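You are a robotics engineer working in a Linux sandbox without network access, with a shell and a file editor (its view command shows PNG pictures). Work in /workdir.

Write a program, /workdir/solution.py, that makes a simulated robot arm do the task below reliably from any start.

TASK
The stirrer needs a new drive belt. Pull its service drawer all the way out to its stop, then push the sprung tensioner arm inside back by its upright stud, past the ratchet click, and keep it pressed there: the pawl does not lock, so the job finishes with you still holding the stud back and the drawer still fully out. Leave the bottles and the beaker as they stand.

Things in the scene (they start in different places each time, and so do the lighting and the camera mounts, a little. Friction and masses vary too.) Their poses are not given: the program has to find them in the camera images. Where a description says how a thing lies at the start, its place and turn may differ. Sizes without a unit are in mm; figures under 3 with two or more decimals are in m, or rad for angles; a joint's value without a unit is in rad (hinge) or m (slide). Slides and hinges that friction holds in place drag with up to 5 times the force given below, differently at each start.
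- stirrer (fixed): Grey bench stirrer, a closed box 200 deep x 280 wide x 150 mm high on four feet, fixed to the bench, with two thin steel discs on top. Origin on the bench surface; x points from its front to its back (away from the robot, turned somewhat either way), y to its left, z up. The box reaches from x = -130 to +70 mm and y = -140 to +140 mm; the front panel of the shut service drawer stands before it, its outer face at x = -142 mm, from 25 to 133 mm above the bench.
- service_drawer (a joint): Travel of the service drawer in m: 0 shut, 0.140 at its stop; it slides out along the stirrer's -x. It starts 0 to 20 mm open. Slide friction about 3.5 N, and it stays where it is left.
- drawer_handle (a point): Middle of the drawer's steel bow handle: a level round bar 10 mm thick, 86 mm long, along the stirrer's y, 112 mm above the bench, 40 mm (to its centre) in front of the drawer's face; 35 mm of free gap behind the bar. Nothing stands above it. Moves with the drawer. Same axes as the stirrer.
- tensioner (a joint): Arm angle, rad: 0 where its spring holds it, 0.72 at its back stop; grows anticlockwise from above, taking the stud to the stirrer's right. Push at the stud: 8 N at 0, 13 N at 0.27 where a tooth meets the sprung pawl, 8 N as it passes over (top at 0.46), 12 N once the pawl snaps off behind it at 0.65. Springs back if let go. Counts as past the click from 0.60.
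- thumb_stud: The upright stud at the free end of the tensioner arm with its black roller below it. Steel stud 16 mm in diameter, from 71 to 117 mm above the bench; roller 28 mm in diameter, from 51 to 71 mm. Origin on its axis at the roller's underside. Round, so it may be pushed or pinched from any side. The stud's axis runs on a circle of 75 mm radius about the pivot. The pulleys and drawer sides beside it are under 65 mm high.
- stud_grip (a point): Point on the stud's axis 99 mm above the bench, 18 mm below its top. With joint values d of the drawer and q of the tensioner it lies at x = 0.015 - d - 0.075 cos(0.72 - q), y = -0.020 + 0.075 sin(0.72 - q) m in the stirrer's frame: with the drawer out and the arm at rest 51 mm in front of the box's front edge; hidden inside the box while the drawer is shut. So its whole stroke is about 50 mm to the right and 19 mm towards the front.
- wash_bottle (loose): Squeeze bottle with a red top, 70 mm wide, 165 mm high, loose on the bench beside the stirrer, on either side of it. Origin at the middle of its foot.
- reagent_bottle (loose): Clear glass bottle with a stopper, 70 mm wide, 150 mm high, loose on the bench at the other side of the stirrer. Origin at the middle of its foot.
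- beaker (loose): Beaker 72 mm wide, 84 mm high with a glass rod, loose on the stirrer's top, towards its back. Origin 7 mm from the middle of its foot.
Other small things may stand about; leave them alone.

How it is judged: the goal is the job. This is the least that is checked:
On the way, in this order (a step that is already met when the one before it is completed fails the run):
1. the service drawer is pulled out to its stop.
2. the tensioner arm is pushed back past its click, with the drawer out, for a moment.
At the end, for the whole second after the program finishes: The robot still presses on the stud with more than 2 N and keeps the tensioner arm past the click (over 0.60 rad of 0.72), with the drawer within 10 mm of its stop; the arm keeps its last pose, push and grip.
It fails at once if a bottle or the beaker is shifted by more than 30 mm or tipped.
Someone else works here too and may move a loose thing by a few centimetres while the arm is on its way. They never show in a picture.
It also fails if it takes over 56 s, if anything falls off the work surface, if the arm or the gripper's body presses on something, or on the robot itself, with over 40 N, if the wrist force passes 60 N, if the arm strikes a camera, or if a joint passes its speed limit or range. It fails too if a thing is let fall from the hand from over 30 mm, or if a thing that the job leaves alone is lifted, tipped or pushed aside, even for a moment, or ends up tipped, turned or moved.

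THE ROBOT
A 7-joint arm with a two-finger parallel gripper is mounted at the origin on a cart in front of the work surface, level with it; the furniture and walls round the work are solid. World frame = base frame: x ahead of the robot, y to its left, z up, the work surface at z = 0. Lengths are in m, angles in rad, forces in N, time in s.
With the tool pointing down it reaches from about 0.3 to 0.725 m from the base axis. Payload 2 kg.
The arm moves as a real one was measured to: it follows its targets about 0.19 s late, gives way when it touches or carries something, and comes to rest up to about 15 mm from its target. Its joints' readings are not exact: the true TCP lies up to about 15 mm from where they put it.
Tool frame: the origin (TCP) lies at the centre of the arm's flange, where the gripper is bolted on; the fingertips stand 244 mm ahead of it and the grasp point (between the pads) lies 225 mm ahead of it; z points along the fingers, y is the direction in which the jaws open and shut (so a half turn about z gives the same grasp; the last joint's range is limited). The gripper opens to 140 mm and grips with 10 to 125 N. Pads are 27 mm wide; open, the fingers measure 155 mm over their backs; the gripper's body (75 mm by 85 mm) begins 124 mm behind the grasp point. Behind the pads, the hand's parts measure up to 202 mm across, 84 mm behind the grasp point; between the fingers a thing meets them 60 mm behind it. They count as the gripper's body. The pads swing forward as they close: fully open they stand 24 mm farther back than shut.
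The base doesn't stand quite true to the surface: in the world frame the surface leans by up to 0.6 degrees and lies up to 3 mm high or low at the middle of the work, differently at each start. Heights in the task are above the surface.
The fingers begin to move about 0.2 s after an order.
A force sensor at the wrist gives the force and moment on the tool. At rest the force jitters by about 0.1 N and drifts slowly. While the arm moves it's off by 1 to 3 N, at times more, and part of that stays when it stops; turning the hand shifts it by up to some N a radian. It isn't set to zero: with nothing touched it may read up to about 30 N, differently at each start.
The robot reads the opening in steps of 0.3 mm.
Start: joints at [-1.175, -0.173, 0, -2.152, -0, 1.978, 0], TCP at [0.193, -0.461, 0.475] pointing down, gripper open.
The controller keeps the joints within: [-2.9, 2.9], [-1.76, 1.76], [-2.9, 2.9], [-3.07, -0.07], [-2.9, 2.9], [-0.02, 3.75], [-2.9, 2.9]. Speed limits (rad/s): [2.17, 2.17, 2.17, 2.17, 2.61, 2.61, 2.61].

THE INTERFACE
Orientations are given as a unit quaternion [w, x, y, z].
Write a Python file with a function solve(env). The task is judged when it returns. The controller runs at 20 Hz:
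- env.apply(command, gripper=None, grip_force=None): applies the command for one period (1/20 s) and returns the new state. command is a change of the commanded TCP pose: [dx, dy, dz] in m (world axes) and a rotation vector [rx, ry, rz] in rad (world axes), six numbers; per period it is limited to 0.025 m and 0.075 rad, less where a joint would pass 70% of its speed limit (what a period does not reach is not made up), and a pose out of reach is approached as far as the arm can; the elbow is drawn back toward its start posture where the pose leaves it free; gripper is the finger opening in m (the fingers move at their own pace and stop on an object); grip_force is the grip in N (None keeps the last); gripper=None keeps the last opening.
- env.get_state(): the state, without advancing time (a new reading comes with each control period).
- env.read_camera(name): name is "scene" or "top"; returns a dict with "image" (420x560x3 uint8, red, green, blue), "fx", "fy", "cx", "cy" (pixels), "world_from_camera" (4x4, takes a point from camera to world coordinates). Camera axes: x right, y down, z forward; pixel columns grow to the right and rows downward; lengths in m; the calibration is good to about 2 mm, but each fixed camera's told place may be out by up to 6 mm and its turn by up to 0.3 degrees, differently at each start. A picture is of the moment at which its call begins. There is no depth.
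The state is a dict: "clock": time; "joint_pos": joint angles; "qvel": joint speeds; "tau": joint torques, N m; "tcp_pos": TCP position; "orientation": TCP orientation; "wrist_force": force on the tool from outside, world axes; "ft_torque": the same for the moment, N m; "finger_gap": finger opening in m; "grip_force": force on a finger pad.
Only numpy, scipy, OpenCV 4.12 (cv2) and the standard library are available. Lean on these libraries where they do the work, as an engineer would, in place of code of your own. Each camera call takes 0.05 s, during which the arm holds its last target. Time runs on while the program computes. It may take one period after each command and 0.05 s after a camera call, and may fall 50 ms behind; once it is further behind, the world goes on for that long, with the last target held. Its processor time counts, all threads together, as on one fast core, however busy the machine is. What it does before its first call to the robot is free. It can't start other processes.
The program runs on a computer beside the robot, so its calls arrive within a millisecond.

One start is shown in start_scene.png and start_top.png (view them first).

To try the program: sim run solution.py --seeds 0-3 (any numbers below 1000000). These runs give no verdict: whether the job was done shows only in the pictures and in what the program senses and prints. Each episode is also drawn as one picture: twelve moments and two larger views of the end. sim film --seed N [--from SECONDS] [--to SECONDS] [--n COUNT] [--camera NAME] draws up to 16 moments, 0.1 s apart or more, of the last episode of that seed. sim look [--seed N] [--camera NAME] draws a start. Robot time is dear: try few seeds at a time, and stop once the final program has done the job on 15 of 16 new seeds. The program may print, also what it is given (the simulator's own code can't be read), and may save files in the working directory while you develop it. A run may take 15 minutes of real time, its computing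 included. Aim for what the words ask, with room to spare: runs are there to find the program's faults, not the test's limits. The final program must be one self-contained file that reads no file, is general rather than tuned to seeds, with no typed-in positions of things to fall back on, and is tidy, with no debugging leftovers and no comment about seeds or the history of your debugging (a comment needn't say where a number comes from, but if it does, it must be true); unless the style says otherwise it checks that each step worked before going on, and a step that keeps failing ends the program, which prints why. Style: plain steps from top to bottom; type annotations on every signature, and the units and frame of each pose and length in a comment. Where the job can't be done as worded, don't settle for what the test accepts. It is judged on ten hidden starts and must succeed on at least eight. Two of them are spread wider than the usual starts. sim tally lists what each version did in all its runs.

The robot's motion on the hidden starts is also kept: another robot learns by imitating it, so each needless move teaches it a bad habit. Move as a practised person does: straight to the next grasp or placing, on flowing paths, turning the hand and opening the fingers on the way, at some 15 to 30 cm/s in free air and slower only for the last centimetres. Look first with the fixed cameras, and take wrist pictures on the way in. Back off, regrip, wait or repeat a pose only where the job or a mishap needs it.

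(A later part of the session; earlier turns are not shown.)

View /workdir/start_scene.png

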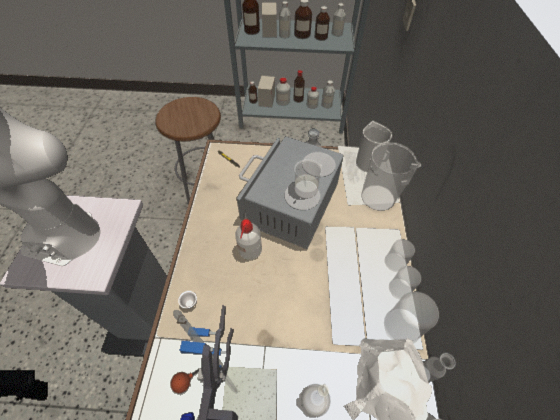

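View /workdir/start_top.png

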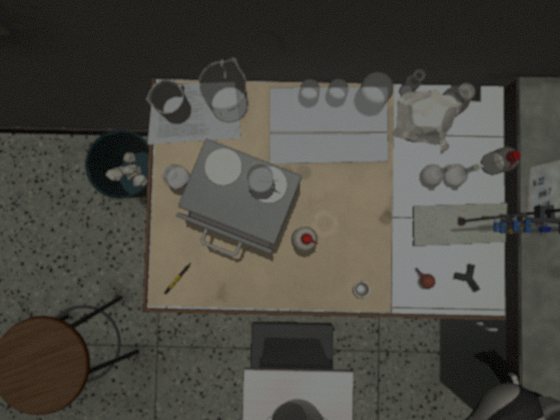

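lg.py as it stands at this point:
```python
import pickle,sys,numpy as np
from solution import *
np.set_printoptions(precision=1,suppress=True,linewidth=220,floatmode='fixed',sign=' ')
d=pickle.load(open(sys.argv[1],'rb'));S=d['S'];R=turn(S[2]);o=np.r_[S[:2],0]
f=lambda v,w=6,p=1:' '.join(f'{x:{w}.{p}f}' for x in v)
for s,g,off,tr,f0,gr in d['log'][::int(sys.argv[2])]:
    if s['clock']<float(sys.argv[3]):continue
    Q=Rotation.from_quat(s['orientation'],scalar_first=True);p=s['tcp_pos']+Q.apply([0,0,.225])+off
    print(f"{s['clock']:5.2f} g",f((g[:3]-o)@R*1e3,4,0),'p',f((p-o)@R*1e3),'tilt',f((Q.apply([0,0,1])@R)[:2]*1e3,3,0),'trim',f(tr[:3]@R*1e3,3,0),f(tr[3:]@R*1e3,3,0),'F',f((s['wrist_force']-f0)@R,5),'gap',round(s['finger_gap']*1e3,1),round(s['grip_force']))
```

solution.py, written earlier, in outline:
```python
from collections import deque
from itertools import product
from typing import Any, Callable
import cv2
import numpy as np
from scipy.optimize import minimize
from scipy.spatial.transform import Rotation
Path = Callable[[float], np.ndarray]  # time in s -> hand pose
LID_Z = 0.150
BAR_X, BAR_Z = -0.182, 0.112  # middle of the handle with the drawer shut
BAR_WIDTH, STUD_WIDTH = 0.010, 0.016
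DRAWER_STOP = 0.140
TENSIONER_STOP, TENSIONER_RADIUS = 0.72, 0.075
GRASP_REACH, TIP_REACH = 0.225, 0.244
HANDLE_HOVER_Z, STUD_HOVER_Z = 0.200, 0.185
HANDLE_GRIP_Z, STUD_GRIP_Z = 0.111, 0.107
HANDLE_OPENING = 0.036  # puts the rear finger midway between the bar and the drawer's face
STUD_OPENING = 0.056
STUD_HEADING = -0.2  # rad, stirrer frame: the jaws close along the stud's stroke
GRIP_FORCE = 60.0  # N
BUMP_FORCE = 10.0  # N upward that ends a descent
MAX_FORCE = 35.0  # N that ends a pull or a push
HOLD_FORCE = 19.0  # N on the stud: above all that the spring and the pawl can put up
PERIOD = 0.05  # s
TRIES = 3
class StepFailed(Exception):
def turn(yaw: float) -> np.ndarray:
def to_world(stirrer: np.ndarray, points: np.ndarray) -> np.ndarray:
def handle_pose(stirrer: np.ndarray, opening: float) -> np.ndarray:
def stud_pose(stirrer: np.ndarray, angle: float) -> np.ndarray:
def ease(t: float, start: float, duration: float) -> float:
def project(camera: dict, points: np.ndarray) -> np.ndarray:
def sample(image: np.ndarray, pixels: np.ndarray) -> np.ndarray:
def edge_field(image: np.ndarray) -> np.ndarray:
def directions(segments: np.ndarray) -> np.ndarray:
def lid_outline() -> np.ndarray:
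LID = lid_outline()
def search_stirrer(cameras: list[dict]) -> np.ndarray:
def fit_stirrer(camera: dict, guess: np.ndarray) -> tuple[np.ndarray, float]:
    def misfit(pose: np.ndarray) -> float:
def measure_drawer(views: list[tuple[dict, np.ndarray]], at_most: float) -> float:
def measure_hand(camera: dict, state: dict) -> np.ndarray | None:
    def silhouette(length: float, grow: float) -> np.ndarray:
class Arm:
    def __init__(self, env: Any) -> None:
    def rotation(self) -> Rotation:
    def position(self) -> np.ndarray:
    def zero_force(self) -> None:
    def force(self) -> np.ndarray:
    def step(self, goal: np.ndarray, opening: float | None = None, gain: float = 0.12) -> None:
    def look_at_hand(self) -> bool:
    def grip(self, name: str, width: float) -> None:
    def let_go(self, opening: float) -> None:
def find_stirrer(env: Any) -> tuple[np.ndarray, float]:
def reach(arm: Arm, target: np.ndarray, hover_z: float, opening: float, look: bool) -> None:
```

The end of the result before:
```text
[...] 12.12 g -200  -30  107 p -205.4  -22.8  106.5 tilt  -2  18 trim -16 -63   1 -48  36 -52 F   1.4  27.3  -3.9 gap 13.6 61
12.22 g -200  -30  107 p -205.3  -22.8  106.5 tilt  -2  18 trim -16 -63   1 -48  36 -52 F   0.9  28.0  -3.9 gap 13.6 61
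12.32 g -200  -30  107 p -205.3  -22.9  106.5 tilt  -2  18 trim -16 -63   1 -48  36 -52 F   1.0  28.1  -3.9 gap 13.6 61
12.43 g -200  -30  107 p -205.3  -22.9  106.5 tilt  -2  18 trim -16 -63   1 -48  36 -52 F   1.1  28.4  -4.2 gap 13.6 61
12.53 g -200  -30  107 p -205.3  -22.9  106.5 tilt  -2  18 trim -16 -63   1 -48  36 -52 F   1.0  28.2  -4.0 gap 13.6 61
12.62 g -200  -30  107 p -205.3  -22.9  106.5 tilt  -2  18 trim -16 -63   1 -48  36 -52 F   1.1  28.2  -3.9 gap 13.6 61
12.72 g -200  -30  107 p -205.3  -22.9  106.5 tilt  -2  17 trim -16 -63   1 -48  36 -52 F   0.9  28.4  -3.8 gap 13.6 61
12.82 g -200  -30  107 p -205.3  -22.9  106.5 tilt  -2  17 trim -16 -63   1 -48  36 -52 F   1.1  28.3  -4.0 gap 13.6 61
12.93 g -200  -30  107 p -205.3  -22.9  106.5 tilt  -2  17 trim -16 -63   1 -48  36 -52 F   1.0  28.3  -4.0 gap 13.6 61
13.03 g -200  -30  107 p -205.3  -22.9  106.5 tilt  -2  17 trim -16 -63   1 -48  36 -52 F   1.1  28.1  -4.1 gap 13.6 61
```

View /workdir/pics/film_17_0.png

```bash
cd /workdir; python3 lg.py data/run_682_10*.pkl 2 3.3; cat > endv.py <<'E'
import pickle,sys
from solution import *
T=[]
for f in sys.argv[1:]:
    d=pickle.load(open(f,'rb'));S=d['S'];c=d['pics'][-2][2]
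    im=cv2.resize(c['image'],None,fx=4,fy=4,interpolation=cv2.INTER_CUBIC)
    P=to_world(S,np.array([[-.322,-.04,.112],[-.322,.04,.112],[-.282,-.138,.133],[-.282,.138,.133],[-.2,-.02,.071],[-.2,-.02,.117],[-.22,0,.1]]))
    uv=(project(c,P)+.5)*4-.5
    for u in uv[:-1]:cv2.circle(im,tuple(np.round(u).astype(int)),2,(255,0,0),-1)
    T.append(cv2.getRectSubPix(im,(480,480),tuple(uv[-1])))
while len(T)%4:T.append(T[0]*0)
cv2.imwrite('pics/e.png',np.vstack([np.hstack(T[i:i+4]) for i in range(0,len(T),4)])[...,::-1])
E
python3 endv.py data/run*
```

View /workdir/pics/e.png

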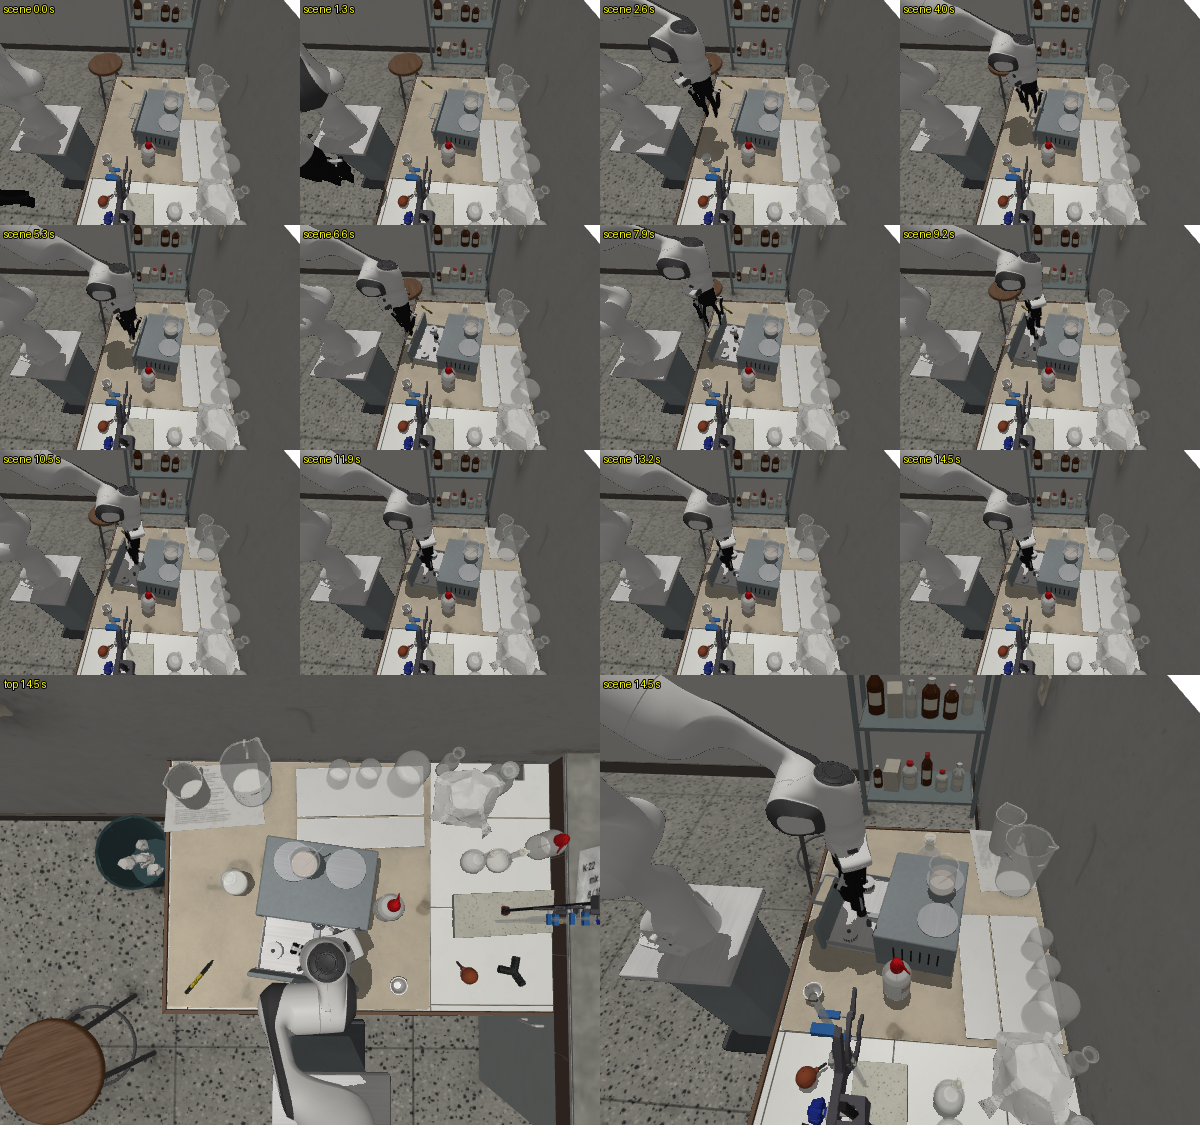

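```text
 3.31 g -203  -11  201 p -210.7  -36.9  203.4 tilt  -5  16 trim   8   0  -2  11   4  -9 F  -1.3   0.1   0.4 gap 36.0 0
 3.41 g -201   -5  198 p -206.6  -25.6  201.6 tilt  -8  13 trim   8   2  -2   7   3  -8 F   2.4   0.0   0.9 gap 36.0 0
 3.51 g -200   -1  192 p -203.4  -14.8  199.6 tilt  -9  10 trim   8   3  -2   4   1  -8 F  -0.9   0.4  -0.5 gap 36.0 0
 3.61 g -200   -0  183 p -201.0   -6.0  196.2 tilt  -8   8 trim   8   3  -1   2  -2  -8 F   1.2   0.4  -1.1 gap 36.0 0
 3.71 g -200   -0  172 p -199.3   -0.5  190.4 tilt  -6   6 trim   8   4  -1  -0  -3  -9 F   0.7   0.2  -0.8 gap 36.0 0
 3.81 g -200   -0  160 p -197.4    2.4  183.4 tilt  -6   6 trim   7   3  -1  -2  -5  -9 F   0.9   0.0  -0.1 gap 36.0 0
 3.91 g -200   -0  147 p -195.3    3.3  174.1 tilt  -5   6 trim   7   3  -1  -3  -6 -10 F  -0.4  -0.3  -0.1 gap 36.0 0
 4.01 g -200   -0  135 p -194.4    2.8  162.1 tilt  -5   6 trim   6   2  -1  -5  -8 -10 F   0.2   0.3  -1.2 gap 36.0 0
 4.11 g -200   -0  125 p -194.8    2.0  148.6 tilt  -6   6 trim   4   1  -2  -6  -9  -9 F   1.6   0.0  -0.7 gap 36.0 0
 4.21 g -200   -0  117 p -196.2    1.2  135.4 tilt  -7   4 trim   3   1  -2  -7 -10  -9 F   1.6  -1.0  -0.8 gap 36.0 0
 4.31 g -200   -0  112 p -198.0    0.8  124.0 tilt  -8   3 trim   2   1  -2  -8 -12  -8 F   1.9  -0.4  -1.2 gap 36.0 0
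 4.41 g -200   -0  111 p -199.6    0.6  115.7 tilt  -9   2 trim   2   1  -2  -9 -14  -8 F   0.3  -0.3   0.1 gap 36.0 0
 4.51 g -200   -0  111 p -200.7    0.7  111.0 tilt -10   1 trim   2   0  -2  -9 -16  -8 F   0.9  -0.4  -0.8 gap 36.0 0
 4.61 g -200   -0  111 p -201.1    0.7  109.7 tilt  -9   0 trim   2   0  -1  -9 -19  -8 F  -0.1  -0.2   0.2 gap 36.0 0
 4.71 g -200   -0  111 p -200.6    1.2  109.8 tilt  -7   0 trim   2   0  -1  -9 -19  -8 F   0.1  -0.6   0.3 gap 36.0 0
 4.81 g -200   -0  111 p -200.2    1.4  109.8 tilt  -6   0 trim   2   0  -1  -9 -19  -8 F  -0.2   0.1   0.4 gap 26.2 0
 4.91 g -200   -0  111 p -197.7    1.5  110.4 tilt   2   1 trim   2   0  -1  -9 -19  -8 F  -3.0   1.1   0.8 gap 7.3 60
 5.01 g -200    0  111 p -197.8    1.5  110.4 tilt   2   0 trim   2   0  -1  -9 -19  -8 F  -0.9  -0.2   3.6 gap 7.3 60
 5.11 g -203   -0  111 p -197.8    1.5  110.4 tilt   2   0 trim   2  -0  -1 -10 -18  -7 F  -0.5  -0.5   3.5 gap 7.3 60
 5.21 g -209    0  111 p -197.9    1.5  110.4 tilt   2  -0 trim   1  -1  -1 -10 -18  -6 F   0.5  -0.6   2.7 gap 7.3 60
 5.31 g -218    0  111 p -198.0    1.5  110.4 tilt   4  -0 trim   0  -1  -1 -10 -17  -5 F   2.9  -0.3   1.4 gap 7.3 60
 5.41 g -229   -0  111 p -198.2    1.6  110.4 tilt  11   1 trim  -1  -1  -1 -10 -16  -4 F   6.4  -0.6  -0.4 gap 7.3 60
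 5.51 g -241   -0  111 p -198.9    1.7  110.4 tilt  24   2 trim  -4  -2  -1 -10 -12  -4 F   9.9   0.3  -0.7 gap 7.3 60
 5.61 g -254   -0  111 p -204.5    1.9  110.5 tilt  31   2 trim  -9  -2  -0 -10  -6  -4 F  10.5   0.5  -1.2 gap 7.3 60
 5.71 g -268    0  111 p -216.9    2.1  110.5 tilt  28   0 trim -15  -3  -0 -11   1  -5 F   9.9  -1.3  -2.7 gap 7.3 60
 5.81 g -281    0  111 p -233.3    2.4  110.7 tilt  23  -1 trim -21  -3  -0 -11   8  -5 F   9.3  -1.6  -1.3 gap 7.3 60
 5.91 g -293    0  111 p -251.9    2.7  110.8 tilt  19  -1 trim -26  -4  -0 -10  13  -5 F   8.1   0.1  -1.6 gap 7.3 60
 6.01 g -304    0  111 p -270.6    2.9  110.9 tilt  17  -2 trim -29  -4  -0 -10  18  -6 F   8.4  -0.6  -0.4 gap 7.3 60
 6.11 g -313   -0  111 p -287.9    3.2  111.1 tilt  16  -1 trim -31  -5  -0 -10  22  -6 F   7.7   1.6  -1.3 gap 7.3 60
 6.21 g -319   -0  111 p -302.5    3.5  111.2 tilt  16   1 trim -32  -6  -0 -10  25  -7 F   7.3   1.9  -0.8 gap 7.3 60
 6.31 g -322   -0  111 p -313.7    3.6  111.3 tilt  17   3 trim -33  -7  -0 -10  29  -7 F   7.5   2.5  -2.4 gap 7.3 60
 6.41 g -323    0  111 p -321.4    3.8  111.4 tilt  17   5 trim -32  -8  -0 -11  33  -7 F   7.5   4.1  -4.1 gap 7.3 60
 6.51 g -324   -0  111 p -321.6    3.7  111.4 tilt  21   9 trim -32  -8  -0 -12  38  -7 F  16.6   7.1 -13.5 gap 7.3 59
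 6.61 g -325    0  111 p -321.7    3.7  111.3 tilt  19  12 trim -31  -9  -0 -14  41  -7 F  16.5   7.9 -11.9 gap 7.3 60
 6.71 g -324    1  111 p -321.7    3.7  111.3 tilt  17  15 trim -22  -6  -0 -10  30  -5 F  16.2   7.2 -10.8 gap 7.3 60
 6.81 g -323    3  111 p -321.5    3.8  111.3 tilt  15  18 trim -10  -3  -0  -4  13  -2 F  12.6   5.2  -8.1 gap 7.3 60
 6.91 g -322    4  111 p -322.2    3.4  110.6 tilt  11  17 trim  -1  -0  -0  -1   2  -0 F  -1.2  -0.3  -0.4 gap 17.4 0
 7.01 g -322    4  112 p -323.6    2.9  109.5 tilt   6  14 trim   0   0   0   0   0   0 F   1.1  -0.3   0.1 gap 35.7 0
 7.11 g -322    4  119 p -322.7    3.1  109.6 tilt   7  14 trim   0  -0   0  -3   2   0 F  -0.5   0.5   0.3 gap 36.0 0
 7.21 g -322    4  132 p -321.5    3.5  111.5 tilt   6  13 trim   0   0   1  -7   3  -0 F  -0.1  -1.1  -0.3 gap 36.0 0
 7.31 g -322    4  148 p -321.1    4.2  116.5 tilt  -1  10 trim   0   0   1 -10   4  -1 F  -0.4  -0.1   0.3 gap 36.0 0
 7.41 g -321    4  164 p -320.3    5.3  126.5 tilt -10   6 trim   0  -0   2 -12   3  -3 F   1.3  -0.5  -0.3 gap 36.0 0
 7.51 g -318    4  177 p -318.9    6.5  141.4 tilt -14   3 trim  -0  -1   3 -13   1  -5 F  -0.6  -1.1  -0.2 gap 36.0 0
 7.61 g -313    5  184 p -316.7    7.4  158.6 tilt -11   0 trim  -1  -1   5 -13  -3  -7 F   0.1   0.5  -0.3 gap 45.8 0
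 7.71 g -304    7  185 p -313.2    8.2  174.3 tilt  -1  -1 trim  -2  -2   6 -13  -5  -9 F   1.1   1.4  -0.1 gap 55.9 0
 7.81 g -294    9  185 p -308.2    8.9  184.8 tilt  10   1 trim  -3  -3   7 -13  -4 -10 F  -1.4   2.5  -0.7 gap 55.9 0
 7.91 g -281   11  185 p -302.1    8.5  189.9 tilt  19   3 trim  -4  -4   6 -13  -1 -10 F   0.4  -0.9   1.2 gap 55.9 0
 8.01 g -268   14  185 p -295.2    7.5  192.1 tilt  22   4 trim  -5  -4   5 -14   4  -9 F  -2.0  -0.5   0.0 gap 55.9 0
 8.11 g -253   16  185 p -286.0    7.4  192.7 tilt  20   5 trim  -4  -4   3 -15   9  -7 F   1.8  -1.7   0.5 gap 55.9 0
 8.21 g -239   19  185 p -274.1    8.8  192.3 tilt  16   6 trim  -3  -3   1 -17  13  -5 F  -1.5   2.1  -1.4 gap 55.9 0
 8.31 g -225   21  185 p -260.0   11.6  191.1 tilt  11   7 trim  -1  -1  -1 -18  17  -2 F  -0.9   1.9   0.9 gap 55.9 0
 8.41 g -212   24  185 p -244.3   15.4  189.2 tilt   7   7 trim   0  -0  -2 -20  19   1 F   3.0   0.1   1.3 gap 55.9 0
 8.51 g -201   26  185 p -228.4   19.6  186.9 tilt   4   7 trim   2   0  -3 -22  21   5 F   0.2  -0.0   0.2 gap 55.9 0
 8.61 g -192   27  185 p -213.8   23.3  184.5 tilt   0   5 trim   2   1  -3 -23  21   9 F   0.3   0.9  -0.8 gap 55.9 0
 8.71 g -186   29  182 p -201.3   26.5  182.4 tilt  -3   3 trim   3   1  -3 -25  21  14 F   1.4  -0.6   0.3 gap 55.9 0
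 8.81 g -182   29  177 p -191.2   29.3  180.5 tilt  -5   0 trim   3   1  -2 -25  20  18 F  -0.2  -0.4   0.4 gap 55.9 0
 8.91 g -181   29  169 p -184.2   31.2  177.6 tilt  -7  -1 trim   2   0  -1 -25  19  22 F  -2.0  -0.0  -1.0 gap 55.9 0
 9.01 g -181   29  159 p -181.9   31.5  172.8 tilt -13  -6 trim   2  -1   0 -24  17  26 F  -1.3   0.6  -0.9 gap 55.9 0
 9.11 g -181   29  149 p -183.2   30.5  166.5 tilt -23 -12 trim   2  -1   1 -23  13  29 F  -1.7  -0.2  -0.1 gap 55.9 0
 9.21 g -181   29  138 p -183.1   30.3  160.0 tilt -27 -15 trim   3  -1   2 -20   7  30 F  -1.1   0.8   1.3 gap 55.9 0
 9.31 g -181   29  127 p -181.4   30.9  151.6 tilt -24 -14 trim   3  -1   1 -16   1  28 F  -1.0   1.3  -0.0 gap 55.9 0
 9.41 g -181   29  118 p -180.2   31.3  141.0 tilt -18 -11 trim   3  -2   0 -13  -4  25 F  -1.7   1.3  -1.0 gap 55.9 0
 9.51 g -181   29  112 p -180.0   31.0  129.7 tilt -13  -9 trim   2  -2  -0 -10  -8  23 F  -1.7   0.6  -0.5 gap 55.9 0
 9.61 g -181   29  108 p -180.5   30.4  119.5 tilt -10  -7 trim   2  -3  -1  -8 -11  20 F  -2.1   1.0  -0.4 gap 55.9 0
 9.71 g -181   29  107 p -181.2   29.7  111.8 tilt  -8  -7 trim   2  -3  -1  -7 -14  17 F  -1.3   1.0  -0.0 gap 55.9 0
 9.81 g -181   29  107 p -181.8   29.1  107.5 tilt  -7  -6 trim   2  -3  -1  -5 -15  15 F  -1.4   0.1   0.0 gap 55.9 0
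 9.91 g -181   29  107 p -181.9   28.9  106.2 tilt  -5  -5 trim   2  -3  -1  -4 -17  13 F  -0.2   0.1  -0.1 gap 55.9 0
10.01 g -181   29  107 p -181.2   29.1  106.3 tilt  -3  -4 trim   2  -3  -1  -4 -17  13 F   0.2   0.2  -0.0 gap 55.9 0
10.11 g -181   29  107 p -180.8   29.3  106.4 tilt  -2  -3 trim   2  -3  -1  -4 -17  13 F   0.1   0.2   0.4 gap 46.1 0
10.21 g -181   29  107 p -180.5   29.9  106.5 tilt  -0  -2 trim   2  -3  -1  -4 -17  13 F  -3.4  12.7   5.3 gap 21.2 7
10.31 g -181   29  107 p -179.8   33.9  107.0 tilt   6   2 trim   2  -3  -1  -4 -17  13 F  -0.8   2.2   1.8 gap 13.3 63
10.41 g -182   29  107 p -179.8   33.8  107.0 tilt   6   2 trim   2  -3  -1  -4 -16  11 F  -1.1   3.0   2.4 gap 13.3 63
10.51 g -183   27  107 p -179.8   33.8  107.0 tilt   6   2 trim   1  -4  -1  -4 -15   8 F  -1.0   3.1   2.7 gap 13.3 63
10.61 g -186   24  107 p -179.9   33.8  107.0 tilt   6   2 trim   1  -5  -1  -5 -14   4 F  -0.3   3.7   2.8 gap 13.3 63
10.71 g -188   20  107 p -180.1   33.5  107.0 tilt   6   2 trim   1  -7  -1  -5 -12   1 F   1.4   6.0   1.3 gap 13.3 63
10.81 g -191   15  107 p -180.1   33.3  107.0 tilt   8   3 trim  -0  -8  -1  -6 -11  -2 F   1.8   8.3   0.7 gap 13.3 63
10.91 g -194    9  107 p -180.8   32.5  107.0 tilt  11   5 trim  -2 -11  -1  -7  -9  -5 F   2.9  10.7   0.7 gap 13.3 63
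11.01 g -196    3  107 p -181.9   31.1  107.0 tilt  16   8 trim  -4 -14  -1  -8  -6  -8 F   3.5  13.1  -0.9 gap 13.3 63
11.11 g -198   -3  107 p -183.1   29.5  107.1 tilt  22  11 trim  -6 -18  -1 -10  -2 -11 F   4.4  16.6  -1.5 gap 13.3 63
11.21 g -199   -8  107 p -184.9   27.2  107.1 tilt  27  13 trim  -9 -23  -1 -13   4 -14 F   4.6  19.2  -1.5 gap 13.3 64
11.31 g -200  -13  107 p -187.4   23.8  107.1 tilt  28  16 trim -11 -29  -1 -16  11 -18 F   4.1  22.6  -3.1 gap 13.3 64
11.41 g -200  -17  107 p -190.6   19.1  107.1 tilt  26  18 trim -14 -35  -1 -20  17 -24 F   3.5  23.9  -5.8 gap 13.3 64
11.51 g -200  -19  107 p -194.1   13.7  107.0 tilt  22  20 trim -16 -42  -1 -24  23 -31 F   4.6  27.0  -6.4 gap 13.3 64
11.61 g -200  -20  107 p -196.6    8.8  107.0 tilt  20  21 trim -17 -48  -1 -29  29 -37 F  -0.3  26.3  -2.9 gap 13.3 65
11.71 g -200  -22  107 p -199.2    2.9  107.0 tilt  17  20 trim -18 -54  -1 -34  33 -43 F  -2.0  25.2  -0.8 gap 13.3 65
11.81 g -200  -23  107 p -201.8   -4.7  107.0 tilt  13  19 trim -18 -59  -1 -39  37 -48 F  -1.6  23.8  -0.9 gap 13.3 64
11.91 g -200  -24  107 p -203.8  -13.0  107.0 tilt   8  17 trim -17 -63  -1 -43  40 -52 F  -2.0  25.2  -1.8 gap 13.3 64
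12.01 g -200  -26  107 p -204.5  -16.7  107.0 tilt   5  18 trim -16 -64  -1 -47  42 -54 F   3.2  30.0  -7.4 gap 13.3 64
12.11 g -200  -28  107 p -204.5  -16.8  107.0 tilt   5  18 trim -15 -66  -1 -51  43 -56 F   2.6  30.4  -6.6 gap 13.3 64
12.21 g -200  -28  107 p -204.5  -16.8  107.0 tilt   5  18 trim -14 -67  -1 -53  44 -57 F   1.8  31.8  -6.0 gap 13.3 64
12.31 g -200  -28  107 p -204.5  -16.9  107.0 tilt   5  18 trim -14 -67  -1 -53  44 -57 F   1.9  31.8  -6.1 gap 13.3 64
12.41 g -200  -28  107 p -204.5  -16.9  107.0 tilt   5  18 trim -14 -67  -1 -53  44 -57 F   1.7  31.8  -5.9 gap 13.3 64
12.51 g -200  -28  107 p -204.5  -16.9  107.0 tilt   5  18 trim -14 -67  -1 -53  44 -57 F   1.7  32.1  -5.9 gap 13.3 64
12.61 g -200  -28  107 p -204.4  -16.9  107.0 tilt   5  18 trim -14 -67  -1 -53  44 -57 F   1.7  32.2  -5.8 gap 13.3 64
12.71 g -200  -28  107 p -204.5  -16.9  107.0 tilt   5  18 trim -14 -67  -1 -53  44 -57 F   1.8  32.0  -5.6 gap 13.3 64
12.81 g -200  -28  107 p -204.4  -16.9  107.0 tilt   5  18 trim -14 -67  -1 -53  44 -57 F   1.6  32.2  -5.8 gap 13.3 64
12.91 g -200  -28  107 p -204.4  -16.9  107.0 tilt   5  18 trim -14 -67  -1 -53  44 -57 F   1.6  32.1  -6.0 gap 13.3 64
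13.01 g -200  -28  107 p -204.4  -16.9  107.0 tilt   5  18 trim -14 -67  -1 -53  44 -57 F   1.5  32.0  -5.9 gap 13.3 64
13.11 g -200  -28  107 p -204.4  -16.9  107.0 tilt   5  17 trim -14 -67  -1 -53  44 -57 F   1.5  32.2  -5.7 gap 13.3 64
```

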